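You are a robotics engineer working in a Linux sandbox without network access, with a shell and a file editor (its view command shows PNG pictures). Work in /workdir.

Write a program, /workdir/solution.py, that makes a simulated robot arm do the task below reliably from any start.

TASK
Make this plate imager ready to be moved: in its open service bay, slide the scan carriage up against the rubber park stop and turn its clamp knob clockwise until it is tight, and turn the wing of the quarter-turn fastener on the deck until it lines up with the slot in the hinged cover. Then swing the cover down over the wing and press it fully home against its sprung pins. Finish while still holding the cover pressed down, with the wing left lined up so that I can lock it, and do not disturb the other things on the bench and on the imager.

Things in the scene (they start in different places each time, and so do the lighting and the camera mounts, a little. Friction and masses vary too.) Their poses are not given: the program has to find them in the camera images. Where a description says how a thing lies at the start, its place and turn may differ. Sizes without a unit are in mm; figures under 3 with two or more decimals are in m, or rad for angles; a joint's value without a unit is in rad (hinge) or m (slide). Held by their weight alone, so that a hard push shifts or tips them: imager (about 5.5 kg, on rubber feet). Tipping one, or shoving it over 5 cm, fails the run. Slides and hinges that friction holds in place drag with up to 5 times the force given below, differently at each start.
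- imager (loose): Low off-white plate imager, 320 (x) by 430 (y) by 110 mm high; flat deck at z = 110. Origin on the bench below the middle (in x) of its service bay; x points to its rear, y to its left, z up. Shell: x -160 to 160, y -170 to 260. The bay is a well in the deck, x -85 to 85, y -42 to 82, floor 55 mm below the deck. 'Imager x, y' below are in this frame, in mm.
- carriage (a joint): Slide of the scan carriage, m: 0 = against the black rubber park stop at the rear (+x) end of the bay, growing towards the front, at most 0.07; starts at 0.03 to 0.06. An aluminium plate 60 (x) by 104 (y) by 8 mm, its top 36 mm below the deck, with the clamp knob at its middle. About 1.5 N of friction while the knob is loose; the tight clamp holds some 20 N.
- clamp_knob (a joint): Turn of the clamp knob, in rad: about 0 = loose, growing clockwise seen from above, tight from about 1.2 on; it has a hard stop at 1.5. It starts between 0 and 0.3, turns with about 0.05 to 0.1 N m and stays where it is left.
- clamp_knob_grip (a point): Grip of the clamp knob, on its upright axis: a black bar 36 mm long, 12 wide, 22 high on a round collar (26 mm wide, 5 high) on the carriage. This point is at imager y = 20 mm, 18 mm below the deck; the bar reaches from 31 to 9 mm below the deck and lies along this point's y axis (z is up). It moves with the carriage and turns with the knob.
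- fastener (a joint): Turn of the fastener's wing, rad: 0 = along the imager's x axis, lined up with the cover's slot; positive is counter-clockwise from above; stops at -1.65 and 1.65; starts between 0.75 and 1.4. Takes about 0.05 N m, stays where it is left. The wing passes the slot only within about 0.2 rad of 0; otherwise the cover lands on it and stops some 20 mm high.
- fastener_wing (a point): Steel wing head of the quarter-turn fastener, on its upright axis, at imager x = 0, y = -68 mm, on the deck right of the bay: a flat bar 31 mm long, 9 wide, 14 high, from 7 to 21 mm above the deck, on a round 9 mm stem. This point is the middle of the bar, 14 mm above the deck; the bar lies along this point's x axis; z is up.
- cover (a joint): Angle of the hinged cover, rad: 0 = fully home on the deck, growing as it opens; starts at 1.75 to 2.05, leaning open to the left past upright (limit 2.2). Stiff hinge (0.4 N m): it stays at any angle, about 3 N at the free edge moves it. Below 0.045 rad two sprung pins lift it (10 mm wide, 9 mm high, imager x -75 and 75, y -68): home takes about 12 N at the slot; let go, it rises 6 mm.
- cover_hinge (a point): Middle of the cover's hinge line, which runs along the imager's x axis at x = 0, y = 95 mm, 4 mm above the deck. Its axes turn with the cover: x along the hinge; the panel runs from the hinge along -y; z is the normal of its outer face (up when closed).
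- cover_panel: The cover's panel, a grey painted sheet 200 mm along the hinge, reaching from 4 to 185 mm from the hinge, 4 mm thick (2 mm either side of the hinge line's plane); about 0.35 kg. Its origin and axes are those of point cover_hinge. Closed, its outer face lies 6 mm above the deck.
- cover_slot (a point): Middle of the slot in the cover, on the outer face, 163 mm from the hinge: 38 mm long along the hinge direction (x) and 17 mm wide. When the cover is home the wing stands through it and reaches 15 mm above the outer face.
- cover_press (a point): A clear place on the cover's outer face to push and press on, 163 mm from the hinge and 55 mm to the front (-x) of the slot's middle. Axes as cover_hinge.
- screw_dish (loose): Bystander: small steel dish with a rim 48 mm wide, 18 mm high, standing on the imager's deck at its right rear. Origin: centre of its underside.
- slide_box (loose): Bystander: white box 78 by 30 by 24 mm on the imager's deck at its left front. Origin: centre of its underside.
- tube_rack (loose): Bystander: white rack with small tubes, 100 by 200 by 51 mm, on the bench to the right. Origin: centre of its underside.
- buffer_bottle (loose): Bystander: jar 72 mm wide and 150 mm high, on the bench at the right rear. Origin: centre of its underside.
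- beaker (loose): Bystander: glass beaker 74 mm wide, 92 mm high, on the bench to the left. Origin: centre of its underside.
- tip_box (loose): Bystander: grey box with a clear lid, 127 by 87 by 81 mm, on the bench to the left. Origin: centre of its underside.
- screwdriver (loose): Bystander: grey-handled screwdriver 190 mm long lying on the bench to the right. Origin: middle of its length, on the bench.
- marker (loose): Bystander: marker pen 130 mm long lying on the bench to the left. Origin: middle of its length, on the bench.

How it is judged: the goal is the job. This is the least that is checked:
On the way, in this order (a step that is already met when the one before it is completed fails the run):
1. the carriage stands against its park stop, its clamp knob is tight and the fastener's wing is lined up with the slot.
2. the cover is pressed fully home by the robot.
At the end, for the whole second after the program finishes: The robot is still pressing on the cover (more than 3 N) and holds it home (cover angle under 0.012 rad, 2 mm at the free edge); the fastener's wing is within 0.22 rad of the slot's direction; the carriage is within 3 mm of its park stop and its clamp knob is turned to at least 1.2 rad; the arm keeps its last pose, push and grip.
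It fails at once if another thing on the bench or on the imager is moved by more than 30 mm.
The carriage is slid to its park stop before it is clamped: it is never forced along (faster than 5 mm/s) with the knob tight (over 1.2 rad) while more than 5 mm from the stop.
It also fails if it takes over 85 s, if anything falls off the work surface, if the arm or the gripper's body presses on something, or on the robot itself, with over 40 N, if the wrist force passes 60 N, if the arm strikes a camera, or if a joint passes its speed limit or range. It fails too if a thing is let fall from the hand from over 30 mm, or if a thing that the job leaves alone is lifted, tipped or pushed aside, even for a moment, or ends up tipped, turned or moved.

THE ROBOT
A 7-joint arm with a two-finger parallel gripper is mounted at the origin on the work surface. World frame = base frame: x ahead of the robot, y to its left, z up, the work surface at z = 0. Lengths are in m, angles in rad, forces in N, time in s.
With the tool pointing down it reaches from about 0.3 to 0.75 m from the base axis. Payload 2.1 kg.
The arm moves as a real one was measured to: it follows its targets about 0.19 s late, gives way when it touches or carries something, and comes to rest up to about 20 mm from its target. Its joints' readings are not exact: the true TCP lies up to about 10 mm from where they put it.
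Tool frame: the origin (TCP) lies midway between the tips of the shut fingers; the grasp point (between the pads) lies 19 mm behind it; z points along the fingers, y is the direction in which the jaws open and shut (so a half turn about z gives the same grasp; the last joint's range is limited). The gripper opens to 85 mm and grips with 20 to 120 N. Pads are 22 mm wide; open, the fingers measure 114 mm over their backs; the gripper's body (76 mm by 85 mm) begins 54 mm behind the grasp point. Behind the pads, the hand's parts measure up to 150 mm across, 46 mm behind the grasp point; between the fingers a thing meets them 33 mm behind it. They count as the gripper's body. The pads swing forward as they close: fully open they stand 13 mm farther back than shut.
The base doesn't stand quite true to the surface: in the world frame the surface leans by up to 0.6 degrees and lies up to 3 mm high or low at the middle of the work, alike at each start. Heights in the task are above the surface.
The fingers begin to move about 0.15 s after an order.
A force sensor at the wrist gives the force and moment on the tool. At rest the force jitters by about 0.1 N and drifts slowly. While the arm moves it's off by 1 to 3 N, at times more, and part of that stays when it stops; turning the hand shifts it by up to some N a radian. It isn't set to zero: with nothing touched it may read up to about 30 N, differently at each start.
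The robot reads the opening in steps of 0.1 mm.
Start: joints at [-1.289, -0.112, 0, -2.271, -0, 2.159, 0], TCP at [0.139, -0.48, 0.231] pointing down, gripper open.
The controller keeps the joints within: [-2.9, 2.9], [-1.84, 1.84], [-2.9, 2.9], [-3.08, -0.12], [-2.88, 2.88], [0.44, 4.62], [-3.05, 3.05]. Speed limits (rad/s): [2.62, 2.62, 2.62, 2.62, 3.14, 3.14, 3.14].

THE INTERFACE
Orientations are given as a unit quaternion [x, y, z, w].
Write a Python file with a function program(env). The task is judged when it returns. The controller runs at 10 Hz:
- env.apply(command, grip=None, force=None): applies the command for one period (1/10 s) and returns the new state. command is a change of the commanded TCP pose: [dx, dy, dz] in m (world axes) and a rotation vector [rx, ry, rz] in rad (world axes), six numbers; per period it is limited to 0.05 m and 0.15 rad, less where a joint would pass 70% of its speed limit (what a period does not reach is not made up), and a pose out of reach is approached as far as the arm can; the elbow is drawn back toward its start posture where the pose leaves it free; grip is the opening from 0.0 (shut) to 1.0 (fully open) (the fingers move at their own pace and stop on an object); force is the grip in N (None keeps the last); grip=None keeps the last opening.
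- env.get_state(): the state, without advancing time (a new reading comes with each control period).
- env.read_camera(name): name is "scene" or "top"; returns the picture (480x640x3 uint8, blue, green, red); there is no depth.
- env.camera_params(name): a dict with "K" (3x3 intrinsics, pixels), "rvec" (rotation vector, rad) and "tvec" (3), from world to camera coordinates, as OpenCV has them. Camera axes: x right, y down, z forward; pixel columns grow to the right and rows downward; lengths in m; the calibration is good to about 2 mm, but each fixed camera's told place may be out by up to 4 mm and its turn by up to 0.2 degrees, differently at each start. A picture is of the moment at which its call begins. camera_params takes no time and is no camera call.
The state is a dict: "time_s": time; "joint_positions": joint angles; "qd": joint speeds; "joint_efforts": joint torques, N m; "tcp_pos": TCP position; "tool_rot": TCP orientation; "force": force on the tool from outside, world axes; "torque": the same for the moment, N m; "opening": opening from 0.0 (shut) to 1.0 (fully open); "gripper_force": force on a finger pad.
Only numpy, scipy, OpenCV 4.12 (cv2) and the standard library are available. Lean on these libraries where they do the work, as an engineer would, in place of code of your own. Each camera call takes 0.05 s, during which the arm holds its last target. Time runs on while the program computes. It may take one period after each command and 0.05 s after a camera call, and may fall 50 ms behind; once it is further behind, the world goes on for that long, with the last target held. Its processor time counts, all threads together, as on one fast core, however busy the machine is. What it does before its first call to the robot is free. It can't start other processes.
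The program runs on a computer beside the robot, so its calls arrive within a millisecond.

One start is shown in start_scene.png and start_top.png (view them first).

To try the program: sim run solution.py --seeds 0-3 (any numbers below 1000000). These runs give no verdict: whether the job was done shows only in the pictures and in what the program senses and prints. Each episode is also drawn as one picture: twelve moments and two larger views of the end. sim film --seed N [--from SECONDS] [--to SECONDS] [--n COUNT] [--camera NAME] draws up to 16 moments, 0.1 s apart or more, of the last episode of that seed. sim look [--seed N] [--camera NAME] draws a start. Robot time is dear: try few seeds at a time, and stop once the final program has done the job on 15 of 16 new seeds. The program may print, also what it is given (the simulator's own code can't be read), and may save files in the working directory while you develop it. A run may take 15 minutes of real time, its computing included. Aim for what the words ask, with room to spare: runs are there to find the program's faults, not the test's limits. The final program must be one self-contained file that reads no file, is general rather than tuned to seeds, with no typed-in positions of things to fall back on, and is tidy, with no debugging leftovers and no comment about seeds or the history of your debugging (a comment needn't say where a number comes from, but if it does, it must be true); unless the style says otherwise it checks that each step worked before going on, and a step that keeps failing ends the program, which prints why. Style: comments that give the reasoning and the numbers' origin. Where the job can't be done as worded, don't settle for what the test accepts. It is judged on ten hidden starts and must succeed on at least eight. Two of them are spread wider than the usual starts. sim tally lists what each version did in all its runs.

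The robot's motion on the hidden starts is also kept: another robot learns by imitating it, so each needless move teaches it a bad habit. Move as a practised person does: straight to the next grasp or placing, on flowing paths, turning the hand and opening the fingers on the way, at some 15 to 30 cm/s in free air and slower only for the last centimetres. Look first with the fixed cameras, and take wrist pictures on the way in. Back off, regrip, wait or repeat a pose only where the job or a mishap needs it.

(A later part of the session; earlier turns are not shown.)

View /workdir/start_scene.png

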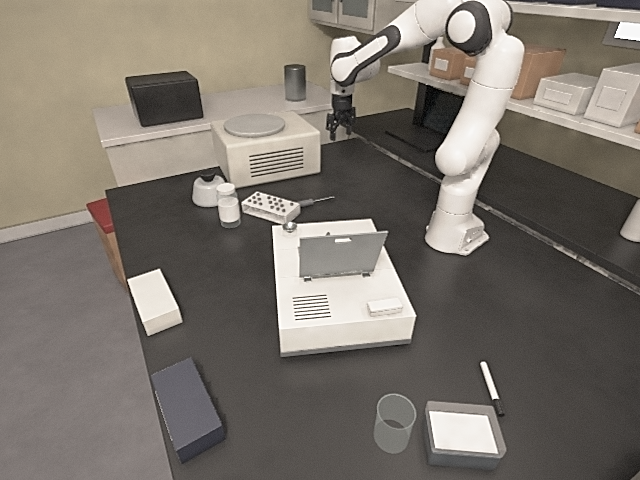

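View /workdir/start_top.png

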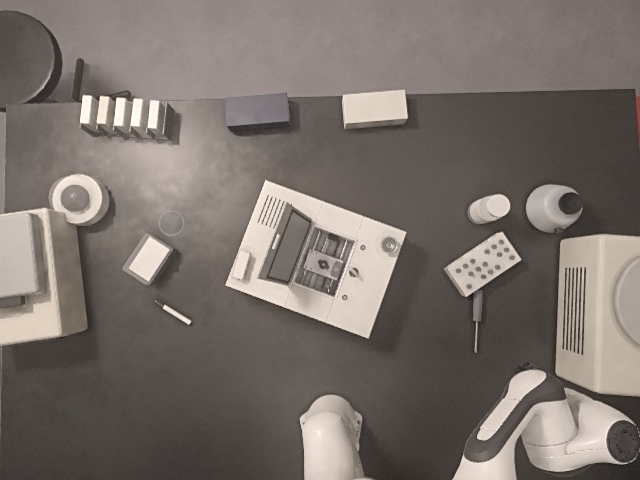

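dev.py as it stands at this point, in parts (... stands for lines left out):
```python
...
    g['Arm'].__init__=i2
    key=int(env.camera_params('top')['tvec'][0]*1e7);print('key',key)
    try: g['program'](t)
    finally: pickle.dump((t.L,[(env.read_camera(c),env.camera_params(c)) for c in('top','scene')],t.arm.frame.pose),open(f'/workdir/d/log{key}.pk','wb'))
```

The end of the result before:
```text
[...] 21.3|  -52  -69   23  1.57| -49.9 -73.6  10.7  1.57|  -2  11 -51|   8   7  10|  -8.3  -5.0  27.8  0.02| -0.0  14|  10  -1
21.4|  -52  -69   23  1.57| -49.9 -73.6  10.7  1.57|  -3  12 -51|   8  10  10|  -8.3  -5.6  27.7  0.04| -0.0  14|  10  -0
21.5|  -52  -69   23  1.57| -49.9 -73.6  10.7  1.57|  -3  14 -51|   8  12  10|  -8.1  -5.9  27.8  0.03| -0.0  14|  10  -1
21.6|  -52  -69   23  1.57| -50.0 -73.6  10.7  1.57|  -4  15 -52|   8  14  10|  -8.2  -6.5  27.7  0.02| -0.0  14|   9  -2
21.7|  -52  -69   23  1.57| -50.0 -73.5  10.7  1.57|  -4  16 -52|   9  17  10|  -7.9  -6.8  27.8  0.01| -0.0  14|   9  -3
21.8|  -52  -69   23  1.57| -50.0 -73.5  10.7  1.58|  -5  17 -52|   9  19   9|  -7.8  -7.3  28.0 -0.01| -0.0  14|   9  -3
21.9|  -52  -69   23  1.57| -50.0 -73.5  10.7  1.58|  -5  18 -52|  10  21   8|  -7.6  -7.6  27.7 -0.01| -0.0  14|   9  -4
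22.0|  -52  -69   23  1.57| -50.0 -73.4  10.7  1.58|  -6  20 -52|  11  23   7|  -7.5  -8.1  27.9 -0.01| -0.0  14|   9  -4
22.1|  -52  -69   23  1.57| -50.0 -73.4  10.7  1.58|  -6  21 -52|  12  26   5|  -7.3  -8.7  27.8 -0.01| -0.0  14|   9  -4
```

View /workdir/pics/film_12_3.png

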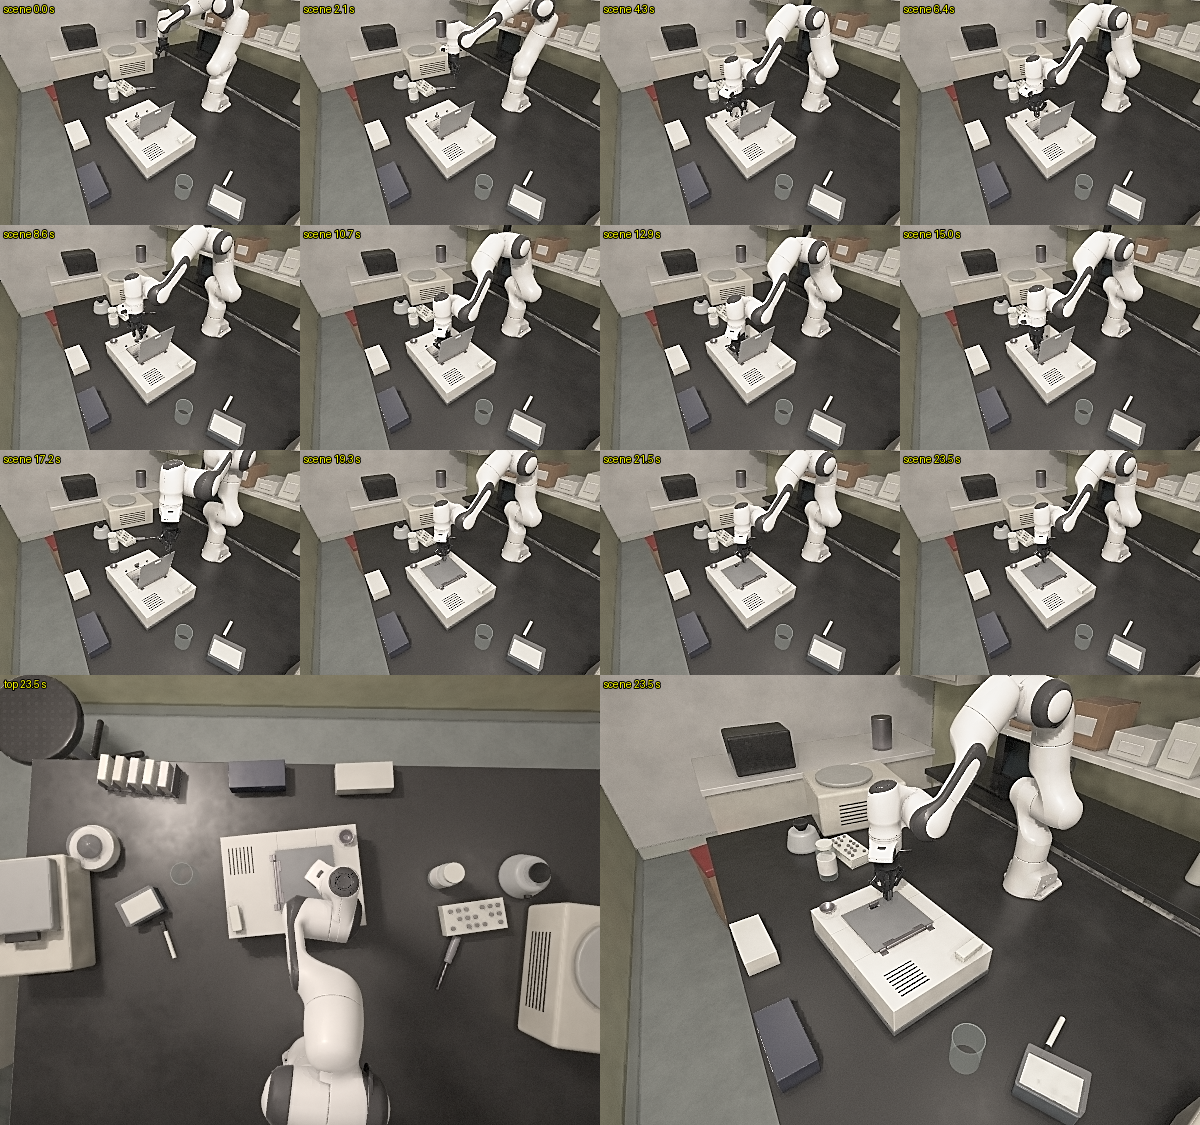

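```bash
cd /workdir; cat > edit.py <<'E'
s=open('solution.py').read()
head=s[:s.index('class Arm:')]
head=head.replace('np.arange(0.0, 1.66, 0.03))','np.arange(-0.3, 1.66, 0.03))')
head=head.replace('np.pi / 2 - np.arange(0.0, 0.51, 0.05))','np.pi / 2 - np.arange(0.0, KNOB_STOP, 0.05))')
head=head.replace('def find_cover(views, frame):','def find_cover(views, frame, least_angle):').replace('np.arange(1.65, 2.2, 0.01)','np.arange(least_angle, 2.2, 0.01)')
head=head.replace('def flowing_path(corners, speed, end_speed=0.0, start_speed=0.0):','def flowing_path(corners, speed, end_speed=0.0):').replace('np.r_[start_speed, np.sqrt','np.r_[0.0, np.sqrt')
head=head.replace('    acceleration = 0.6\n','    acceleration = 0.5  # m/s^2, along the path and in its bends\n')
tail='''class Arm:
    """Position and force control in the imager's frame, with the tool pointing down.

    The arm acts as a soft spring (about 0.5 N/mm, measured) with sticky joints. Its command
    is therefore the wanted pose plus a trim, which integrates the pose error or, on chosen
    axes, the force error.
    """

    # Gains per period, kept low for an arm that answers two periods late.
    PROPORTIONAL, INTEGRAL = 0.5, 0.25
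    FORCE_GAIN = 0.0005    # m/N; with the spring above, the same loop gain as INTEGRAL
    FORCE_ERROR_CAP = 11.0  # N; an unopposed push then advances at 5.5 cm/s

    def __init__(self, env, frame):
        self.env, self.frame = env, frame
        self.state = env.get_state()
        # The job needs turns from 0 to 90 degrees. On an imager turned far to the left those
        # would run the last joint out of range, so the hand is then used half a turn round.
        x, y, yaw = frame.pose
        half_turn = np.pi if yaw - np.arctan2(y, x) > 1.0 else 0.0
        self.down = about_z(half_turn) * Rotation.from_rotvec(np.pi * X)
        self.command = (self.position, self.rotation)
        self.force_zero, self.torque_zero = self.state["force"], self.state["torque"]
        self.unload()

    @property
    def position(self):
        return self.frame.from_world(self.state["tcp_pos"])

    @property
    def rotation(self):
        return self.frame.rotation.inv() * Rotation.from_quat(self.state["tool_rot"])

    @property
    def turn(self):
        gap = (self.rotation * self.down.inv()).apply(X)
        return np.arctan2(gap[1], gap[0])

    @property
    def pose(self):
        return np.r_[self.position, self.turn]

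    @property
    def goal(self):
        return self.wanted[-1].copy()

    @property
    def force(self):
        return (self.state["force"] - self.force_zero) @ self.frame.axes

    @property
    def twist(self):
        """Moment on the tool about the vertical, positive when it resists a clockwise turn."""
        return (self.state["torque"] - self.torque_zero)[2]

    @property
    def opening(self):
        return self.state["opening"] * MAX_OPENING

    def tare(self, share=1.0):
        """Take the present reading as 'nothing touched'; a share below 1 averages over calls."""
        self.force_zero = self.force_zero + share * (self.state["force"] - self.force_zero)
        self.torque_zero = self.torque_zero + share * (self.state["torque"] - self.torque_zero)

    def unload(self):
        """Want the present pose and drop all push, so that nothing springs when let go."""
        self.wanted = deque([self.pose] * 3, maxlen=3)
        self.trim, self.rotation_trim = np.zeros(3), np.zeros(3)

    def orientation(self, pose):
        """Tool down, but with its tip leaning outward where the arm could not reach otherwise."""
        x, y, z = self.frame.to_world(pose[:3])
        radius = np.hypot(x, y)
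        # Shoulder to wrist, for a shoulder 333 mm high and a wrist 88 mm behind and
        # 280 mm above the TCP. The stretched arm spans 720 mm.
        stretch = np.hypot(radius - 0.088, z + 0.280 - 0.333)
        lean = np.clip((stretch - 0.685) / 0.25, 0.0, 0.5)
        axis = np.array([y, -x, 0.0]) @ self.frame.axes / radius
        return Rotation.from_rotvec(lean * axis) * about_z(pose[3]) * self.down

    def step(self, pose=None, opening=None, push=(None, None, None)):
        """One period toward `pose`; an axis with a number in `push` exerts that force instead."""
        due = self.wanted[0]  # asked for two periods ago, so due now
        error = due[:3] - self.position
        for axis, force in enumerate(push):
            if force is not None:
                error[axis] = 0.0
                self.trim[axis] += self.FORCE_GAIN * np.clip(
                    force + self.force[axis], -self.FORCE_ERROR_CAP, self.FORCE_ERROR_CAP)
        self.trim += self.INTEGRAL * error
        self.rotation_trim += self.INTEGRAL * (self.orientation(due) * self.rotation.inv()).as_rotvec()

        pose = self.goal if pose is None else np.array(pose)
        self.wanted.append(pose)
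        position = pose[:3] + self.trim + self.PROPORTIONAL * error
        rotation = Rotation.from_rotvec(self.rotation_trim) * self.orientation(pose)
        change = [position - self.command[0], (rotation * self.command[1].inv()).as_rotvec()]
        self.command = (position, rotation)
        self.state = self.env.apply(np.ravel(self.frame.rotation.apply(change)), force=GRIP_FORCE,
                                    grip=None if opening is None else opening / MAX_OPENING)

    def follow(self, poses, limit=20.0, **orders):
        """Run along a path, giving up if it meets more than `limit` N."""
        for pose in poses:
            self.step(pose, **orders)
            if np.linalg.norm(self.force) > limit:
                raise StepFailed("the hand met something in its way")


# ---------------------------------------------------------------- the job

YIELD = (0.0, 0.0, 0.0)  # go where a gripped part leads
WIDE = 0.050             # leaves some 20 mm on either side of the wing or the knob
SQUARE = np.pi / 2       # jaws along the hinge: the hand's narrow side faces the cover


class Job:
    def __init__(self, env):
        self.env = env
        top = View(env, "top")
        self.frame = find_imager(top)
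        self.read_parts(top, least_cover_angle=1.65)  # it starts at 1.75 or more
        self.arm = Arm(env, self.frame)
        self.offset = np.zeros(3)  # where the arm's readings put a point, less where it was seen

    def read_parts(self, top, least_cover_angle):
        self.cover_angle = find_cover((top, View(self.env, "scene")), self.frame, least_cover_angle)
        if self.cover_angle > 1.5:  # a lowered cover hides the other two
            self.wing_turn = find_wing(top, self.frame)
            self.knob, self.knob_turn = find_knob(top, self.frame)

    def pose(self, point, turn):
        return np.r_[point + self.offset, turn]

    @property
    def fingertips(self):
        return self.arm.position - self.offset

    def check_grip(self, width, name):
        # At this grip force the reading is 2 mm under the bar's width. A bar held askew
        # reads wider, so a right reading also shows that the bar lies along the pads.
        if abs(self.arm.opening + 0.002 - width) > 0.0025:
            raise StepFailed(f"the jaws are {self.arm.opening * 1000:.1f} mm apart on the {name}")

    def grip(self, width, name):
        """Close on a bar, letting it draw the hand onto its middle plane."""
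        arm = self.arm
        for _ in range(15):
            arm.step(opening=0.0, push=(0.0, 0.0, None))
            if arm.state["gripper_force"] > 0.8 * GRIP_FORCE:
                break
        self.check_grip(width, name)

    def release(self, opening):
        """Let go; the fingers are free before the slower arm starts on its next path."""
        self.arm.unload()
        self.arm.step(opening=opening)

    def touch_deck(self):
        """Sink at 3 cm/s until the open fingertips stand on the deck, and note its height."""
        arm = self.arm
        arm.tare()
        while arm.goal[2] > -0.035:
            height = arm.position[2]
            arm.step(arm.goal - [0, 0, 0.003, 0])
            if arm.force[2] > 4.0 and height - arm.position[2] < 0.0015:
                # Opened to WIDE, the tips stand about 3 mm behind the TCP.
                deck = arm.position[2] + 0.003
                if deck > 0.017:  # more than the arm's, the base's and the lean's errors together
                    raise StepFailed("a finger came down on the wing")
                self.offset[2] = deck
                return
            if abs(arm.force[2]) < 2.0:
                arm.tare(0.3)
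        raise StepFailed("the fingertips did not find the deck")

    def line_up_wing(self):
        arm = self.arm
        corners = [arm.goal] + [self.pose(WING + z * Z, self.wing_turn) for z in (0.11, 0.020)]
        arm.follow(flowing_path(corners, 0.3, end_speed=0.03), opening=WIDE)
        self.touch_deck()

        # Rise off the deck before closing, as the tips swing forward. The wing's bar starts
        # 7 mm up; a trim of 5 mm overcomes the joints' stiction at once.
        arm.trim[2] = 0.005
        for _ in range(8):
            arm.step(self.pose(WING + 0.004 * Z, self.wing_turn))
            if self.fingertips[2] > -0.002:
                break
        self.grip(WING_WIDTH, "wing")

        held = []
        lined_up = np.r_[arm.goal[:3], 0.0]
        for pose in [*flowing_path([arm.goal, lined_up], 0.2), *[lined_up] * 10]:
            arm.follow([pose], push=YIELD)
            held.append(arm.pose)
            if arm.turn < 0.025:
                break
        self.check_grip(WING_WIDTH, "wing")
        if abs(arm.turn) > 0.06:
            raise StepFailed(f"the wing stopped {arm.turn:.2f} rad off the slot's direction")

        # At every turn the jaws' middle plane passed through the wing's axis, which locates
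        # that axis in the arm's own readings. rcond drops a direction too little turned to tell.
        held = np.array(held)
        normals = np.column_stack([-np.sin(held[:, 3]), np.cos(held[:, 3])])
        gaps = np.sum(normals * (held[:, :2] - WING[:2]), axis=1)
        self.offset[:2] = np.linalg.lstsq(normals, gaps, rcond=0.1)[0]
        self.release(WIDE)

    def park_and_clamp(self):
        arm = self.arm
        start = arm.goal
        hop = 0.042  # clears the wing by 20 mm
        # 22 mm down the pads hold 13 mm of the bar and stay 9 mm above its collar.
        corners = [start, np.r_[start[:2], max(start[2], self.offset[2] + hop), start[3]],
                   self.pose(self.knob + hop * Z, self.knob_turn),
                   self.pose(self.knob - 0.022 * Z, self.knob_turn)]
        arm.follow(flowing_path(corners, 0.2), opening=WIDE)
        arm.step()
        arm.tare()
        self.grip(KNOB_WIDTH, "knob")
        self.slide_to_stop()
        self.tighten_knob()
        self.release(0.030)

    def slide_to_stop(self):
        """Push to the rear until the carriage stands still under more than its 7.5 N of drag."""
        arm = self.arm
        for _ in range(50):
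            before = arm.position[0]
            arm.step(push=(18.0, 0.0, 0.0))
            if arm.force[0] < -12.0 and arm.position[0] - before < 0.0005:
                if abs(self.fingertips[0] - PARK_X) < 0.006:
                    return
        raise StepFailed(f"the carriage stuck {(PARK_X - self.fingertips[0]) * 1000:.0f} mm from its stop")

    def tighten_knob(self):
        """Turn clockwise until the knob's end stop is felt, leaning on the park stop meanwhile."""
        arm = self.arm
        lean_on_stop = (5.0, 0.0, 0.0)
        at_stop = np.r_[arm.goal[:3], np.pi / 2 - KNOB_STOP]
        arm.follow(flowing_path([arm.goal, at_stop], 0.2, end_speed=0.03), limit=30.0, push=lean_on_stop)
        drag = arm.twist
        for _ in range(6):
            arm.step(arm.goal - [0, 0, 0, 0.018], push=lean_on_stop)
            if arm.twist > drag + 0.2:
                break
        self.check_grip(KNOB_WIDTH, "knob")
        if np.pi / 2 - arm.turn < KNOB_TIGHT + 0.15:
            raise StepFailed(f"the knob turned only to {np.pi / 2 - arm.turn:.2f} rad")
        if abs(self.fingertips[0] - PARK_X) > 0.006:
            raise StepFailed("the carriage left its stop while being clamped")

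    def pushing_pose(self, angle):
        """Shut fingertips on the cover's outer face, some 25 mm from its free edge.

        On the sloping cover they touch with their right-hand edge, at home with their middle.
        """
        contact = on_cover(PRESS_X, PRESS_RADIUS - 0.003, angle, COVER_FACE)
        return self.pose(contact + PAD_HALF_WIDTH * min(1.0, 0.2 + angle) * Y, SQUARE)

    def close_cover(self):
        arm = self.arm
        start = arm.goal
        edge = on_cover(PRESS_X, COVER_LENGTH, self.cover_angle)
        if self.cover_angle > 1.4:
            # Straight up out of the bay, over the free edge and down 25 mm behind it.
            behind = edge + (PAD_HALF_WIDTH + 0.025) * Y
            lead_in = [start + [0, 0, 0.05, 0],
                       self.pose(np.array([-0.01, 0.06, edge[2] + 0.03]), SQUARE),
                       self.pose(behind + 0.030 * Z, SQUARE), self.pose(behind - 0.025 * Z, SQUARE)]
        else:
            # Left part way down by an earlier try, it can be reached from above.
            lead_in = [self.pushing_pose(self.cover_angle + 0.2) + [0, 0, z, 0] for z in (0.06, 0.0)]
        # The swing ends just above the pins; the last 10 mm are pressed by feel.
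        swing = [self.pushing_pose(angle) for angle in np.linspace(max(self.cover_angle - 0.1, 0.07), 0.07, 10)]
        path = flowing_path([start, *lead_in, *swing], 0.22, end_speed=0.04)
        out_of_bay = np.argmax(path[:, 2] > self.offset[2] + 0.04)
        arm.follow(path[:out_of_bay])
        for pose in path[out_of_bay:path[:, 2].argmax()]:
            arm.follow([pose], opening=0.0)
            arm.tare(0.2)  # turning the hand shifts the sensor's zero
        arm.follow(path[path[:, 2].argmax():], limit=30.0, opening=0.0)
        self.press_home()

    def press_home(self):
        """Press until more force no longer lowers the cover, and stay that way.

        Home takes 12 N, or about 22 N with the hinge at five times its drag. 30 N leaves
        room above that and below the 40 N allowed.
        """
        arm = self.arm
        heights = deque(maxlen=4)
        for _ in range(40):
            arm.step(push=(0.0, 0.0, -30.0))
            heights.append(self.fingertips[2])
            if arm.force[2] > 27.0 and np.ptp(heights) < 0.0003:
                # The outer face is then 6 mm above the deck; on its pins 12, on the wing 26.
                if abs(heights[-1] - (HINGE_Z + COVER_FACE)) < 0.0035:
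                    return
                break
        raise StepFailed(f"the press ended {heights[-1] * 1000:.0f} mm above the deck, not 6")

    def look_again(self):
        """After a mishap: let go, rise above the cover, clear the top camera's view and look."""
        arm = self.arm
        self.release(0.030)
        start, height = arm.goal, 0.23
        arm.follow(flowing_path([start, np.r_[start[:2], height, start[3]], np.r_[start[:2], height, start[3]],
                                 [-0.05, -0.25, height, start[3]]], 0.25), limit=40.0)
        arm.step()
        arm.step()
        arm.tare()
        self.read_parts(View(self.env, "top"), least_cover_angle=0.0)

    def run(self):
        for step in (self.line_up_wing, self.park_and_clamp, self.close_cover):
            try:
                step()
            except StepFailed as reason:
                print(f"Trying once more, as {reason}.")
                self.look_again()
                step()


def program(env):
    job = None
    try:
        job = Job(env)
        job.run()
        print("Done: carriage parked and clamped, wing lined up, cover held home.")
    except StepFailed as reason:
        print(f"Stopped: {reason}.")
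        if job is not None:
            job.arm.unload()
            job.arm.step()
'''
head=head.replace('PAD_HALF_WIDTH = 0.011\n','PAD_HALF_WIDTH = 0.011\nGRIP_FORCE = 70.0  # across a 22 mm pad this carries 1.5 N m; the knob drags with up to 0.5\n')
open('solution.py','w').write(head+tail)
E
python3 edit.py
cat > dev.py <<'E'
import pickle,numpy as np
class Tap:
    def __init__(s,env): s.e=env;s.L=[];s.im=[]
    def __getattr__(s,n): return getattr(s.e,n)
    def apply(s,c,grip=None,force=None):
        st=s.e.apply(c,grip=grip,force=force)
        a=s.arm;a.state=st
        s.L.append(dict(t=st['time_s'],want=a.goal,pose=a.pose,trim=a.trim.copy(),rt=a.rotation_trim.copy(),f=a.force,tw=a.twist,op=a.opening,gf=st['gripper_force'],tilt=a.rotation.apply([0,0,1.])[:2],q=st['joint_positions'],raw=st['force']))
        if not s.im and a.goal[2]>.15 and a.goal[1]>.14: s.im.append((s.e.read_camera('top'),s.e.camera_params('top')))
        return st
def program(env):
    np.set_printoptions(precision=1,suppress=True)
    g={'__name__':'sol'};exec(open('/workdir/solution.py').read(),g)
    t=Tap(env);init=g['Arm'].__init__;J=g['Job']
    def i2(self,*a): init(self,*a);t.arm=self
    g['Arm'].__init__=i2
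    def wrap(n):
        f=getattr(J,n)
        def w(self,*a,**k):
            r=f(self,*a,**k)
            if n=='read_parts': print('seen %.3f %.3f %.2f'%self.frame.pose,'wing %.2f knob %.3f %.2f cover %.2f'%(self.wing_turn,self.knob[0],np.pi/2-self.knob_turn,self.cover_angle))
            else: print(f"{n:14s} t={self.arm.state['time_s']:.1f} tip",self.fingertips*1e3,'turn %.3f tw %.2f op %.1f'%(self.arm.turn,self.arm.twist,self.arm.opening*1e3),'F',self.arm.force,'off',self.offset*1e3)
            return r
        setattr(J,n,w)
    for n in('read_parts','touch_deck','grip','line_up_wing','slide_to_stop','tighten_knob','press_home'):wrap(n)
    HOOK(g)
    key=int(env.camera_params('top')['tvec'][0]*1e7);print('key',key)
    try: g['program'](t)
    finally: pickle.dump((t.L,t.im+[(env.read_camera(c),env.camera_params(c)) for c in('top','scene')],t.arm.frame.pose),open(f'/workdir/d/log{key}.pk','wb'))
def HOOK(g): pass
E
sim run dev.py --seeds 9; python3 pl.py 354486 2.8 99
```

```text
seed 9: ran (21.37 s, 0.12 s of it while the program computed)
  peaks (forces smoothed over 0.04 s; joint_speed as a share of its limit): {'wrist_N': 28.03, 'joint_speed': 0.37}
  printed:
    key 354486
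    seen 0.663 -0.140 0.34 wing 1.38 knob -0.013 0.30 cover 2.03
    touch_deck     t=4.9 tip [  4.4 -70.2  -3. ] turn 1.386 tw 0.07 op 50.0 F [-3.5  2.9 10.5] off [0.  0.  7.1]
    grip           t=6.0 tip [ -4.3 -70.1   4.1] turn 1.374 tw -0.13 op 7.0 F [-0.3  0.1 -1.2] off [0.  0.  7.1]
    line_up_wing   t=7.9 tip [  5.3 -68.    4.7] turn 0.000 tw 0.39 op 7.0 F [-0.9 -0.   1.1] off [-5.4 -6.9  7.1]
    grip           t=10.3 tip [-16.5  22.2 -19.3] turn 1.281 tw -0.02 op 9.5 F [-0.5  0.2  1.6] off [-5.4 -6.9  7.1]
    slide_to_stop  t=12.0 tip [ 41.   22.1 -18.9] turn 1.266 tw 0.10 op 9.5 F [-12.5   1.2   3.4] off [-5.4 -6.9  7.1]
    tighten_knob   t=13.7 tip [ 42.5  19.8 -18.3] turn 0.034 tw 0.57 op 9.5 F [-5.2 -0.4  0.3] off [-5.4 -6.9  7.1]
    press_home     t=20.0 tip [-53.4 -62.    5.5] turn 1.570 tw -0.01 op -0.0 F [-1.9  1.7 27.2] off [-5.4 -6.9  7.1]
    Done: carriage parked and clamped, wing lined up, cover held home.
seed 9 drawn, picture: /workdir/pics/film_13_9.png
1 run
t | want | pose | trim | rtrim | force tw | op gf | tilt
 2.8| -171  -89   93  0.53|-208.4 -93.7  96.8  0.35|   0  -7   1|   3  14  12|  -1.2   2.5   0.4 -0.04| 50.0   0|  12  -6
 2.9| -152  -87   90  0.63|-190.3 -90.6  95.6  0.44|   0  -7   2|   4  17  12|   0.3   2.9   0.3 -0.04| 50.0   0|   7  -4
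 3.0| -133  -85   87  0.72|-171.9 -88.1  94.1  0.54|   0  -7   2|   5  19  12|  -1.5   2.8   0.4 -0.06| 50.0   0|   3  -2
 3.1| -114  -82   83  0.82|-153.1 -86.1  91.6  0.63|   1  -8   2|   6  20  11|  -1.3   2.9   0.5 -0.07| 50.0   0|   0  -1
 3.2|  -95  -80   79  0.91|-134.2 -84.2  87.9  0.72|   1  -8   1|   6  20  11|  -1.3   1.9   0.0 -0.08| 50.0   0|  -2   1
 3.3|  -76  -78   74  1.00|-115.3 -82.3  83.1  0.82|   1  -8   1|   6  19  10|  -1.9   2.0   1.5 -0.09| 50.0   0|  -3   3
 3.4|  -58  -75   68  1.09| -96.5 -80.1  77.7  0.91|   2  -8   1|   5  18  10|  -1.5   2.6  -1.4 -0.11| 50.0   0|  -4   4
 3.5|  -40  -73   61  1.18| -77.7 -77.6  72.2  1.00|   2  -8   1|   4  17   9|  -3.4   1.3  -0.3 -0.12| 50.0   0|  -5   5
 3.6|  -24  -71   53  1.26| -59.2 -75.1  66.4  1.09|   2  -8   2|   3  16   9|  -2.4   2.8   0.3 -0.14| 50.0   0|  -5   5
 3.7|  -12  -70   44  1.32| -41.5 -72.7  60.0  1.18|   3  -8   2|   1  15   9|  -3.4   1.5  -0.9 -0.14| 50.0   0|  -5   5
 3.8|   -4  -69   34  1.36| -25.6 -70.4  52.3  1.25|   3  -8   2|   0  13  10|  -2.2   2.3  -0.6 -0.14| 50.0   0|  -3   6
 3.9|   -1  -68   25  1.38| -12.5 -68.6  43.2  1.31|   4  -8   2|  -1  12  13|  -1.9   2.2   0.7 -0.15| 50.0   0|  -1   8
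 4.0|    0  -68   20  1.38|  -4.3 -67.3  32.9  1.34|   4  -9   2|  -3  12  16|  -1.6   2.5  -0.1 -0.16| 50.0   0|  -3  12
 4.1|    0  -68   17  1.38|  -1.4 -67.4  23.2  1.36|   4  -9   3|  -6  11  20|  -0.3  -0.9  -0.4 -0.00| 50.0   0|  -8  16
 4.2|    0  -68   14  1.38|  -1.7 -69.0  16.6  1.38|   4  -9   3| -10   9  23|   0.0  -0.5  -0.3 -0.01| 50.0   0| -16  16
 4.3|    0  -68   11  1.38|  -2.9 -70.7  13.7  1.38|   4  -9   4| -14   5  24|  -0.6  -0.1   0.2 -0.01| 50.0   0| -21  13
 4.4|    0  -68    8  1.38|  -3.3 -71.6  13.0  1.39|   5  -8   5| -18   0  23|  -0.5   0.0  -0.0  0.00| 50.0   0| -25   8
 4.5|    0  -68    5  1.38|  -1.8 -72.2  12.8  1.39|   6  -7   5| -20  -6  22|  -0.5  -0.1   0.3  0.00| 50.0   0| -23   1
 4.6|    0  -68    2  1.38|   1.0 -72.1  12.4  1.39|   6  -6   5| -20 -12  19|   0.0  -0.1   0.4  0.00| 50.0   0| -19  -5
 4.7|    0  -68   -1  1.38|   3.6 -71.3  10.1  1.39|   6  -5   4| -19 -17  17|   0.5  -0.8   0.4 -0.01| 50.0   0| -13  -9
 4.8|    0  -68   -4  1.38|   4.4 -70.3   5.4  1.39|   5  -4   2| -17 -20  14|   0.2  -0.2   0.2  0.00| 50.0   0|  -7 -10
 4.9|    0  -68   -7  1.38|   4.4 -70.2   4.1  1.39|   4  -4   2| -14 -22  12|  -3.5   2.9  10.5  0.07| 50.0   6|  -1  -9
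 5.0|    0  -68   11  1.38|   4.4 -70.2   4.1  1.38|   3  -3   4| -12 -22  11|  -1.5   1.9   7.1  0.08| 50.0   4|   4  -5
 5.1|    0  -68   11  1.38|   4.3 -70.3   4.6  1.38|   2  -3   2| -11 -21   9|  -0.2   0.2  -0.0  0.01| 50.0   0|   7  -2
 5.2|    0  -68   11  1.38|   3.6 -70.9   4.4  1.38|   1  -2  -1| -10 -19   9|   0.5   0.2   1.1  0.02| 50.0   1|   8  -0
 5.3|    0  -68   11  1.38|   3.5 -70.9   4.4  1.38|  -0  -1   0| -10 -17   9|   0.7  -0.0   2.2  0.03| 50.0   1|   9   0
 5.4|    0  -68   11  1.38|   3.1 -70.9   4.8  1.38|  -1  -1   2| -10 -15   9|   0.0  -0.0  -0.6  0.00| 50.0   0|   7  -1
 5.5|    0  -68   11  1.38|   2.4 -70.9   6.0  1.38|  -2   0   4| -10 -13   9|  -0.6   0.0   0.1  0.00| 50.0   0|   7  -3
 5.6|    0  -68   11  1.38|   2.0 -70.8   8.0  1.38|  -2   0   5|  -9 -11  10|  -0.5   0.2   0.0  0.01| 50.0   0|   7  -5
 5.7|    0  -68   11  1.38|   2.2 -71.0  10.0  1.38|  -2   0   6|  -8  -9  10|  -0.3  -0.6  -0.3  0.01| 44.1   0|   8  -7
 5.8|    0  -68   11  1.38|   2.3 -71.3  11.0  1.38|  -3  -0   6|  -7  -7  11|  -0.2  -0.1  -0.3  0.01| 29.4   0|   9  -8
 5.9|    0  -68   11  1.38|  -1.6 -70.8  11.0  1.38|  -3  -0   6|  -5  -5  11|  -6.6   3.8   2.6 -0.07| 14.4   3|  -2  -4
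 6.0|    0  -68   11  1.38|  -4.3 -70.1  11.3  1.37|  -6   2   6|  -4  -6  12|  -0.3   0.1  -1.2 -0.13|  7.0  73|  -7   1
 6.1|    0  -68   11  1.37|  -4.3 -70.1  11.3  1.37|  -6   2   6|  -4  -8  13|  -0.6  -0.3   0.4 -0.13|  7.0  73|  -7   2
 6.2|    0  -68   11  1.32|  -4.4 -70.0  11.2  1.37|  -6   2   6|  -4  -9  15|   0.0  -0.4   0.4 -0.06|  7.0  73|  -7   2
 6.3|    0  -68   11  1.25|  -4.4 -70.1  11.3  1.37|  -6   1   6|  -5 -11  17|   0.1  -0.2   0.2  0.11|  7.0  73|  -5   5
 6.4|    0  -68   11  1.15|  -4.2 -70.1  11.3  1.34|  -6   1   6|  -6 -12  17|   0.3   0.4   0.1  0.23|  7.0  73|  -3   7
 6.5|    0  -68   11  1.04|  -3.9 -70.2  11.4  1.27|  -6   2   6|  -8 -13  14|   1.4   0.3  -0.3  0.24|  7.0  73|  -2   7
 6.6|    0  -68   11  0.92|  -3.4 -70.3  11.4  1.18|  -5   2   6|  -9 -14   9|   0.3   0.7  -0.5  0.25|  7.0  73|  -0   5
 6.7|    0  -68   11  0.81|  -2.9 -70.6  11.5  1.07|  -5   2   6| -11 -14   4|   0.5  -1.1   0.5  0.27|  7.0  73|   1   2
 6.8|    0  -68   11  0.69|  -2.4 -70.9  11.5  0.95|  -5   2   6| -11 -13  -3|   1.5  -0.6   0.3  0.29|  7.0  73|   1  -2
 6.9|    0  -68   11  0.57|  -1.9 -71.2  11.6  0.83|  -4   1   6| -11 -13 -10|   1.4  -1.1  -0.1  0.31|  7.0  73|   3  -4
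 7.0|    0  -68   11  0.46|  -1.5 -71.7  11.7  0.71|  -4   1   6| -10 -13 -16|   2.3  -1.8  -3.0  0.32|  7.0  72|   4  -6
 7.1|    0  -68   11  0.34|  -1.1 -72.1  11.8  0.58|  -3  -0   5|  -8 -11 -20|   3.2  -2.8  -4.3  0.34|  7.0  72|   6  -7
 7.2|    0  -68   11  0.23|  -0.8 -72.6  11.9  0.46|  -1  -2   2|  -6 -10 -23|   4.2  -2.4  -3.4  0.34|  7.0  72|   8  -9
 7.3|    0  -68   11  0.13|  -0.6 -73.2  11.8  0.34|   1  -3   1|  -4  -8 -24|   3.7  -3.0  -1.3  0.37|  7.0  73|  10  -9
 7.4|    0  -68   11  0.06|  -0.4 -73.7  11.8  0.23|   3  -4   0|  -2  -5 -25|   3.5  -2.5  -1.2  0.37|  7.0  73|  11 -10
 7.5|    0  -68   11  0.01|  -0.2 -74.2  11.8  0.14|   5  -6  -1|   1  -3 -26|   0.5  -1.1   0.1  0.39|  7.0  73|  12 -10
 7.6|    0  -68   11  0.00|  -0.1 -74.6  11.9  0.07|   5  -6  -1|   3   0 -30|  -0.6   1.0   1.4  0.37|  7.0  73|  12 -11
 7.7|    0  -68   11  0.00|  -0.1 -74.8  11.9  0.03|   5  -6   0|   6   3 -34|  -0.2   0.4   1.7  0.37|  7.0  73|  10  -9
 7.8|    0  -68   11  0.00|  -0.0 -74.9  11.9  0.01|   5  -5   1|   8   6 -39|  -0.3   0.0   1.1  0.39|  7.0  73|   7  -7
 7.9|   -0  -75   12  0.01|  -0.0 -74.9  11.9  0.00|   0   0   0|   2   2   0|  -0.9  -0.0   1.1  0.39|  7.0  73|   5  -6
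 8.0|   -0  -75   14  0.01|  -0.1 -74.8  11.4  0.00|  -0   0   0|   3   3   3|   1.7   0.2  -0.2  0.17| 12.9   0|   4  -5
 8.1|   -0  -74   22  0.02|  -0.2 -74.6  10.7  0.00|   0  -0   0|   5   4   5|   1.2   0.2  -0.8  0.17| 27.8   0|   4  -5
 8.2|   -1  -71   31  0.07|   0.7 -74.2  11.5  0.01|   0  -0   0|   6   5   8|   1.8   0.1  -0.8  0.16| 42.7   0|   5  -4
 8.3|   -2  -65   38  0.14|   2.2 -73.0  14.5  0.03|  -0  -0   1|   7   6   9|   1.6   0.1  -0.8  0.16| 49.9   0|   5  -1
 8.4|   -4  -58   44  0.25|   3.3 -70.8  20.6  0.08|  -1  -0   3|   7   8   8|   1.4   0.2  -1.8  0.16| 50.0   0|   5   0
 8.5|   -5  -50   47  0.36|   4.1 -67.2  29.9  0.16|  -2  -1   5|   7   9   4|   0.2   0.2   0.3  0.14| 50.0   0|   5   2
 8.6|   -7  -42   48  0.47|   4.7 -62.6  40.8  0.26|  -3  -0   8|   7  10  -0|   1.2   0.6  -0.3  0.13| 50.0   0|   6   3
 8.7|   -8  -34   49  0.58|   3.8 -56.2  49.5  0.36|  -5   1   8|   6  11  -2|   1.0   0.5   1.0  0.13| 50.0   0|   8   3
 8.8|  -10  -27   49  0.70|  -0.2 -46.8  53.6  0.46|  -8   3   8|   5  13  -1|   0.9  -0.3   0.0  0.11| 50.0   0|   3   8
 8.9|  -12  -19   48  0.81|  -6.6 -35.0  53.3  0.57|  -9   4   6|   3  14   1|   1.6   1.4  -0.1  0.11| 50.0   0|  -9  16
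 9.0|  -13  -11   45  0.92| -12.4 -23.4  50.5  0.69| -10   4   5|  -1  12   3|  -0.6   0.8  -1.1  0.08| 50.0   0| -20  22
 9.1|  -15   -3   40  1.03| -15.3 -14.0  46.5  0.80|  -9   3   5|  -6   7   6|  -1.1   0.5  -0.2  0.07| 50.0   0| -24  22
 9.2|  -16    4   32  1.13| -16.2  -6.8  42.1  0.91|  -8   2   5| -12   1   8|   0.8   0.9   0.2  0.06| 50.0   0| -23  18
 9.3|  -17    9   21  1.20| -16.1  -1.1  37.0  1.02|  -7   1   6| -16  -5   9|  -0.4   0.3  -1.4  0.05| 50.0   0| -19  14
 9.4|  -18   12    8  1.25| -16.3   3.7  29.9  1.11|  -7   0   7| -20 -10  11|  -1.2   0.0  -0.2  0.04| 50.0   0| -13   8
 9.5|  -18   14   -5  1.27| -17.3   8.0  20.3  1.18|  -7   0   7| -22 -13  15|  -0.4   0.1  -0.6  0.03| 50.0   0|  -8   4
 9.6|  -18   14  -12  1.27| -19.9  12.0   9.2  1.23|  -7   1   7| -23 -15  20|  -0.8   1.2  -0.3  0.02| 50.0   0|  -5   0
 9.7|  -18   14  -15  1.27| -23.4  15.3  -0.8  1.25|  -7   1   7| -23 -16  26|  -0.7   0.4  -0.5  0.02| 50.0   0|  -3  -1
 9.8|  -18   14  -15  1.27| -25.9  17.3  -7.6  1.27|  -5   0   6| -22 -17  29|  -0.5   0.1  -0.5  0.02| 50.0   0|  -3  -1
 9.9|  -18   14  -15  1.27| -26.2  17.8 -10.9  1.27|  -5   0   5| -22 -18  30|   0.4   0.2   0.4 -0.00| 50.0   0|  -2  -1
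10.0|  -18   14  -15  1.27| -25.7  17.6 -12.3  1.28|  -5   0   4| -21 -18  29|   0.4   0.1  -0.4 -0.00| 44.1   0|  -1  -2
10.1|  -18   14  -15  1.27| -25.6  17.6 -13.0  1.28|  -5   0   3| -21 -18  27|   2.0   0.1   0.9 -0.02| 29.4   3|  -0  -2
10.2|  -18   14  -15  1.27| -22.3  15.8 -12.4  1.28|  -4   1   3| -21 -19  25|   3.6  -2.4  -1.1 -0.03| 14.4   2|  12  -8
10.3|  -18   14  -15  1.27| -21.8  15.3 -12.2  1.28|  -2  -1   2| -19 -16  22|  -0.5   0.2   1.6 -0.02|  9.5  71|  14 -10
10.4|  -18   14  -15  1.27| -21.8  15.3 -12.2  1.28|   3  -1   3| -16 -12  19|  -0.5   0.4   2.8 -0.03|  9.5  72|  14 -10
10.5|  -18   14  -15  1.27| -21.7  15.3 -12.1  1.28|   9  -0   4| -14  -9  17|  -1.9   0.1   2.0 -0.05|  9.5  72|  14 -10
10.6|  -18   14  -15  1.27| -21.6  15.3 -12.0  1.28|  14  -0   5| -11  -5  14|  -3.1  -0.3   0.7 -0.06|  9.5  71|  11 -11
10.7|  -18   14  -15  1.27| -20.6  15.3 -12.0  1.28|  20  -0   6|  -8  -3  11|  -3.2  -0.6  -0.1 -0.06|  9.5  71|   4  -9
10.8|  -18   14  -15  1.27| -17.2  15.3 -12.0  1.29|  25  -1   6|  -6  -2   8|  -3.0   0.2   0.0 -0.06|  9.5  71|  -1  -7
10.9|  -18   14  -15  1.27| -12.2  15.2 -12.0  1.29|  31  -1   6|  -4  -2   4|  -2.7  -0.2   0.4 -0.06|  9.5  71|  -4  -6
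11.0|  -18   14  -15  1.27|  -6.3  15.2 -12.0  1.29|  36  -1   6|  -3  -3  -1|  -3.2   0.7   0.2 -0.05|  9.5  71|  -5  -5
11.1|  -18   14  -15  1.27|  -0.4  15.2 -11.9  1.29|  42  -0   6|  -1  -4  -7|  -3.3   0.5   1.1 -0.01|  9.5  71|  -4  -3
11.2|  -18   14  -15  1.27|   5.3  15.2 -11.9  1.29|  47  -0   6|  -1  -5 -12|  -2.7   0.0  -0.2  0.04|  9.5  71|  -4  -2
11.3|  -18   14  -15  1.27|  10.8  15.1 -11.9  1.29|  53  -0   6|  -0  -6 -17|  -3.0  -0.2   0.2  0.05|  9.5  71|  -3  -1
11.4|  -18   14  -15  1.27|  16.2  15.1 -11.9  1.28|  58  -0   6|   0  -7 -20|  -3.2  -0.2   0.1  0.05|  9.5  71|  -3  -1
11.5|  -18   14  -15  1.27|  21.6  15.1 -11.8  1.28|  64  -0   7|   0  -8 -23|  -3.5  -0.4   0.8  0.05|  9.5  71|  -2  -0
11.6|  -18   14  -15  1.27|  27.0  15.1 -11.8  1.27|  69  -1   7|   0  -8 -25|  -4.1  -0.1  -0.5  0.06|  9.5  71|  -2   0
11.7|  -18   14  -15  1.27|  32.5  15.1 -11.8  1.27|  75  -1   7|   0  -9 -25|  -3.3   0.5  -0.7  0.06|  9.5  71|  -2   1
11.8|  -18   14  -15  1.27|  35.2  15.1 -11.7  1.27|  80  -0   6|   0  -9 -26|  -6.3   1.5  -1.0  0.06|  9.5  71|  -9   3
11.9|  -18   14  -15  1.27|  35.5  15.1 -11.7  1.27|  86   0   6|  -1 -11 -25| -10.2   1.3   2.5  0.08|  9.5  71| -20   8
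12.0|  -18   14  -15  1.27|  35.6  15.1 -11.7  1.27|  90   1   7|  -3 -16 -24| -12.5   1.2   3.4  0.10|  9.5  72| -30  11
12.1|  -18   14  -15  1.25|  35.8  15.1 -11.7  1.27|  86   2   9|  -5 -24 -23| -14.3   1.9   3.4  0.10|  9.5  72| -38  13
12.2|  -18   14  -15  1.21|  35.8  15.0 -11.7  1.26|  81   3  10|  -9 -33 -22| -14.0   2.1   3.6  0.09|  9.5  72| -40  12
12.3|  -18   14  -15  1.13|  35.7  15.0 -11.7  1.23|  77   4  12| -11 -43 -19| -12.6   2.3   3.6  0.11|  9.5  72| -39  12
12.4|  -18   14  -15  1.01|  35.8  15.0 -11.7  1.18|  73   5  14| -14 -53 -14| -11.9   2.3   3.4  0.12|  9.5  72| -36  14
12.5|  -18   14  -15  0.89|  35.9  14.9 -11.6  1.10|  70   6  16| -18 -62  -8| -10.4   1.4   1.4  0.13|  9.5  71| -26  13
12.6|  -18   14  -15  0.77|  36.0  14.9 -11.5  1.00|  67   7  16| -21 -69  -2|  -7.1   1.7  -0.3  0.12|  9.5  71| -11   8
12.7|  -18   14  -15  0.64|  36.1  14.7 -11.4  0.89|  66   7  16| -23 -71   1|  -6.6  -0.6  -1.4  0.13|  9.5  71|   3   1
12.8|  -18   14  -15  0.52|  36.3  14.6 -11.4  0.77|  65   7  16| -23 -71   1|  -4.1  -0.8  -1.6  0.12|  9.5  71|  15  -6
12.9|  -18   14  -15  0.39|  36.4  14.4 -11.3  0.65|  65   7  15| -22 -67  -1|  -3.2  -1.4  -0.9  0.14|  9.5  71|  22 -10
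13.0|  -18   14  -15  0.27|  36.6  14.1 -11.2  0.53|  66   6  14| -19 -61  -4|  -1.5  -1.4  -3.0  0.15|  9.5  71|  24 -12
13.1|  -18   14  -15  0.17|  36.7  13.9 -11.1  0.41|  68   5  13| -16 -55  -7|  -1.1  -3.0  -4.0  0.18|  9.5  71|  25 -13
13.2|  -18   14  -15  0.11|  36.7  13.7 -11.1  0.29|  70   4  11| -12 -49 -10|  -0.0  -4.4  -3.6  0.21|  9.5  71|  25 -14
13.3|  -18   14  -15  0.07|  36.9  13.4 -11.1  0.20|  73   2   9|  -9 -43 -15|  -2.1  -2.2  -0.5  0.24|  9.5  71|  25 -15
13.4|  -18   14  -15  0.05|  37.0  13.1 -11.1  0.13|  74   0   9|  -5 -36 -21|  -4.0  -0.0   0.3  0.24|  9.5  71|  25 -15
13.5|  -18   14  -15  0.03|  37.0  13.0 -11.1  0.09|  74   0   9|  -1 -30 -28|  -3.7   0.3   0.1  0.28|  9.5  71|  22 -12
13.6|  -18   14  -15  0.02|  37.1  12.9 -11.1  0.06|  75   1   9|   2 -25 -33|  -4.2   0.1   0.2  0.29|  9.5  71|  15  -9
13.7|  -18   14  -15 -0.00|  37.1  12.9 -11.1  0.03|  76   1   9|   4 -21 -35|  -5.2  -0.4   0.3  0.57|  9.5  71|   8  -5
13.8|   37   13  -11  0.03|  37.1  12.9 -11.2  0.02|   0   0   0|   1   2   0|  -5.0  -0.5   1.3  0.78|  9.5  72|   1  -2
13.9|   37   13   -7  0.04|  36.6  12.9 -11.7  0.02|   0   0   0|   2   2   3|   2.0  -0.1  -0.1  0.15| 15.4   0|  -0  -1
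14.0|   37   13   -1  0.04|  36.9  13.5 -11.9  0.02|   0   0   0|   2   2   7|   1.7   0.3   0.6  0.15| 29.3   0|  -0  -0
14.1|   36   14   11  0.07|  37.8  14.2 -11.5  0.03|   0  -0   0|   2   2  10|   1.8   0.4   0.0  0.14| 30.0   0|   1   0
14.2|   34   15   26  0.12|  39.8  13.9  -8.0  0.04|  -0  -0   1|   2   2  12|   1.7   0.5  -0.6  0.15| 30.0   0|   5  -2
14.3|   32   17   42  0.20|  40.4  13.6   1.0  0.08|  -1  -1   3|   3   4  12|   2.3   0.5  -0.3  0.14| 30.0   0|   6  -3
14.4|   29   19   57  0.28|  39.2  13.9  16.8  0.13|  -2  -1   6|   3   5   9|   2.7  -0.4  -0.1  0.13| 30.0   0|   5  -1
14.5|   25   22   70  0.37|  36.4  15.0  37.4  0.21|  -3  -0   8|   4   6   6|   3.8   0.7  -1.2  0.11| 24.1   0|   6   1
14.6|   22   24   83  0.47|  33.0  16.8  59.3  0.29|  -4   0   9|   4   8   3|   0.6   0.1   0.4  0.07|  9.3   0|   6   3
14.7|   19   27   96  0.57|  29.7  19.1  79.0  0.37|  -5   1   8|   3   9   2|  -0.4   1.1   0.6  0.05|  0.0   0|   8   4
14.8|   15   29  108  0.67|  26.5  21.9  93.4  0.47|  -6   2   6|   2  11   2|  -0.3  -0.1   1.9  0.03|  0.0   0|   9   4
14.9|   12   32  119  0.77|  22.8  25.4 102.2  0.56|  -7   2   4|   1  14   3|   0.2   0.0   0.5  0.01|  0.0   0|   7   4
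15.0|    9   35  130  0.87|  18.7  29.0 107.9  0.66|  -8   2   2|  -0  15   5|   1.3   0.9  -0.2 -0.01|  0.0   0|   4   5
15.1|    5   38  141  0.97|  14.5  32.3 114.2  0.76|  -9   3   2|  -2  16   6|  -0.1   0.4  -0.5 -0.02|  0.0   0|  -1   7
15.2|    1   43  152  1.07|  10.2  35.4 123.9  0.87| -10   3   3|  -3  16   7|  -1.8   0.0  -1.2 -0.02|  0.0   0|  -5   8
15.3|   -3   49  163  1.17|   6.1  38.7 137.3  0.97| -10   2   5|  -5  15   8|  -0.7  -0.9  -1.1 -0.04|  0.0   0|  -6   8
15.4|   -8   56  174  1.27|   2.0  42.9 152.7  1.07| -11   2   6|  -7  13   8|  -0.3  -0.4  -1.2 -0.04|  0.0   0|  -5   8
15.5|  -13   65  184  1.36|  -2.2  48.6 167.3  1.17| -11   2   6|  -9  12   9|  -1.2   0.1   0.1 -0.05|  0.0   0|  -3   6
15.6|  -19   76  193  1.44|  -6.6  56.1 179.1  1.26| -11   2   5| -11  11  10|  -0.8  -0.1   3.2 -0.05|  0.0   0|  -0   5
15.7|  -25   91  200  1.51| -11.4  65.9 187.4  1.35| -12   2   3| -12  11  11|  -0.7  -0.9   0.6 -0.05|  0.0   0|   1   5
15.8|  -30  106  205  1.55| -16.7  77.6 193.2  1.43| -12   2   3| -13  11  12|  -1.2  -0.8   1.6 -0.05|  0.0   0|   1   5
15.9|  -36  124  207  1.57| -22.6  90.8 197.8  1.49| -12   2   2| -15  12  14|  -0.2  -1.0  -0.1 -0.04|  0.0   0|  -1   6
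16.0|  -42  144  207  1.57| -28.9 105.9 201.8  1.53| -13   2   3| -16  11  18|  -0.3  -0.7  -0.6 -0.05|  0.0   0|  -4   5
16.2|  -48  166  205  1.57| -38.7 133.1 206.6  1.57| -13   2   4| -17  10  23|  -0.5   0.9  -0.9 -0.05|  0.0   0| -10   2
16.3|  -54  184  201  1.57| -45.6 149.7 208.3  1.59| -13  -1   4| -18   8  22|   0.5  -0.1   0.7 -0.06|  0.0   0| -15  -1
16.4|  -58  197  195  1.57| -53.4 165.7 207.4  1.61| -12  -2   3| -17   4  17|   0.6   1.5  -0.2 -0.05|  0.0   0| -24  -2
16.5|  -60  204  187  1.57| -59.9 179.5 203.5  1.61| -11  -2   3| -17  -2   8|   0.1   0.1   0.0 -0.05|  0.0   0| -31  -4
16.6|  -60  206  178  1.57| -63.2 191.1 196.5  1.61|  -9  -1   2| -16 -10  -1|   0.1   0.2  -0.2 -0.06|  0.0   0| -29  -8
16.7|  -60  204  166  1.57| -64.2 200.0 187.0  1.60|  -8   1   2| -14 -17 -10|   0.0   0.8  -0.6 -0.05|  0.0   0| -24 -10
16.8|  -60  199  159  1.57| -64.0 204.9 175.8  1.59|  -7   2   2| -12 -23 -17|  -0.8   0.3  -0.2 -0.06|  0.0   0| -16 -11
16.9|  -60  190  156  1.57| -65.0 205.2 165.4  1.59|  -6   2   2|  -9 -27 -22|  -0.2   0.4  -1.7 -0.05|  0.0   0| -11 -11
17.0|  -60  176  157  1.57| -66.9 201.0 159.2  1.58|  -5   2   3|  -6 -30 -26|  -0.7   0.3  -2.2 -0.05|  0.0   0|  -7 -10
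17.1|  -60  158  161  1.57| -68.5 191.6 157.9  1.56|  -3   1   2|  -4 -32 -27|  -0.2  -0.3  -1.0 -0.05|  0.0   0|  -2 -10
17.2|  -60  136  166  1.57| -69.2 180.5 159.3  1.54|  -1   1   2|  -1 -32 -24|  -4.8   8.3   5.2 -0.10| -0.0   4|   6  -4
17.3|  -60  114  170  1.57| -69.1 169.8 164.2  1.54|   1  -1   1|  -0 -31 -17|  -5.8   8.2   4.0 -0.06| -0.0   4|  15   1
17.4|  -60   92  170  1.57| -69.2 152.4 170.2  1.55|   4  -4   0|  -1 -27 -10|  -5.3   7.4   3.6 -0.05| -0.0   3|  21   1
17.5|  -60   70  168  1.57| -68.4 127.8 174.8  1.55|   6  -8  -1|  -1 -22  -4|  -4.0   6.7   4.5 -0.05| -0.0   3|  26   0
17.6|  -60   49  162  1.57| -66.7  97.8 175.5  1.55|   8 -11  -2|  -1 -15   2|  -3.5   3.8   3.4 -0.05| -0.0   3|  28  -1
17.7|  -60   28  154  1.57| -65.1  67.8 171.0  1.56|   9 -12  -3|  -1  -8   6|  -3.8   2.0   3.6 -0.06| -0.0   2|  24  -2
17.8|  -60    9  142  1.57| -63.4  41.5 162.1  1.56|  11 -12  -4|  -0  -2   9|  -3.3   0.1   4.7 -0.08| -0.0   2|  18  -1
17.9|  -60   -8  129  1.57| -61.8  20.9 150.8  1.56|  11 -10  -4|  -0   2  12|  -1.5   1.1   2.9 -0.07| -0.0   2|   9   1
18.0|  -60  -24  113  1.57| -60.5   5.3 138.8  1.56|  12  -8  -3|  -0   4  15|  -1.0   1.0   3.8 -0.07| -0.0   2|  -2   5
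18.1|  -60  -38   96  1.57| -60.0  -7.7 127.0  1.57|  12  -7  -2|  -2   4  16|  -1.5   0.2   3.9 -0.06| -0.0   2| -12   9
18.2|  -60  -50   77  1.57| -60.2 -20.6 114.3  1.57|  12  -7  -2|  -4   1  17|  -3.0   2.5   2.7 -0.07| -0.0   2| -19  11
18.3|  -60  -58   58  1.57| -60.3 -33.5  98.0  1.57|  12  -8  -2|  -6  -4  17|  -1.2   1.5   3.3 -0.06| -0.0   2| -21  11
18.4|  -60  -64   42  1.57| -60.3 -45.4  77.8  1.58|  12  -9  -3|  -9  -9  16|  -2.2   2.8   2.5 -0.07| -0.0   2| -22   9
18.5|  -60  -67   31  1.57| -60.3 -54.5  55.6  1.58|  12 -11  -3| -11 -15  15|  -2.0   2.0   1.9 -0.07| -0.0   1| -22  10
18.6|  -60  -68   24  1.57| -59.8 -61.5  36.3  1.58|  12 -12  -2| -14 -20  13|  -1.2   2.2   0.7 -0.06| -0.0   1| -20   9
18.7|  -60  -68   24  1.57| -59.1 -67.1  23.5  1.58|  11 -10  -8| -16 -25  12|  -0.9   1.2   0.8 -0.06| -0.0   1| -17   5
18.8|  -60  -68   24  1.57| -58.7 -68.8  17.8  1.57|  10 -10 -13| -17 -29  11|  -3.7   3.8   6.7 -0.07| -0.0   4| -14   5
18.9|  -60  -68   24  1.57| -58.1 -69.4  17.7  1.57|   9  -8 -19| -19 -33  10|  -3.9   4.8   6.9 -0.07| -0.0   4| -12   3
19.0|  -60  -68   24  1.57| -58.1 -69.4  17.0  1.57|   7  -5 -24| -19 -36   9|  -4.7   5.0   9.4 -0.07| -0.0   5| -11   2
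19.1|  -60  -68   24  1.57| -58.2 -69.4  14.6  1.57|   4  -3 -30| -20 -38   8|  -4.8   4.3  11.7 -0.07| -0.0   6|  -8  -1
19.2|  -60  -68   24  1.57| -58.3 -69.4  13.4  1.57|   2  -1 -35| -20 -40   8|  -4.9   3.7  13.2 -0.05| -0.0   7|  -2  -5
19.3|  -60  -68   24  1.57| -58.4 -69.3  13.2  1.57|  -1   1 -41| -18 -41   7|  -4.4   4.0  17.4 -0.03| -0.0   9|   7 -11
19.4|  -60  -68   24  1.57| -58.5 -69.2  13.1  1.57|  -3   3 -46| -16 -39   7|  -3.7   3.4  19.8 -0.01| -0.0  10|  15 -17
19.5|  -60  -68   24  1.57| -58.6 -69.1  13.0  1.57|  -5   5 -51| -11 -35   6|  -3.0   2.9  22.1 -0.02| -0.0  11|  23 -22
19.6|  -60  -68   24  1.57| -58.7 -69.0  12.9  1.57|  -6   6 -55|  -6 -30   6|  -2.9   2.3  23.9 -0.02| -0.0  12|  28 -25
19.7|  -60  -68   24  1.57| -58.7 -69.0  12.8  1.57|  -8   7 -58|   0 -23   6|  -2.2   2.2  25.4 -0.02| -0.0  13|  31 -26
19.8|  -60  -68   24  1.57| -58.8 -68.9  12.8  1.57|  -9   8 -61|   7 -15   6|  -2.0   1.9  26.2 -0.01| -0.0  13|  31 -25
19.9|  -60  -68   24  1.57| -58.8 -68.9  12.7  1.57| -10   9 -62|  13  -7   6|  -1.9   1.7  26.7 -0.01| -0.0  14|  31 -25
20.0|  -60  -68   24  1.57| -58.8 -68.9  12.7  1.57| -11  10 -64|  19   1   6|  -1.9   1.7  27.2 -0.01| -0.0  14|  32 -24
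```

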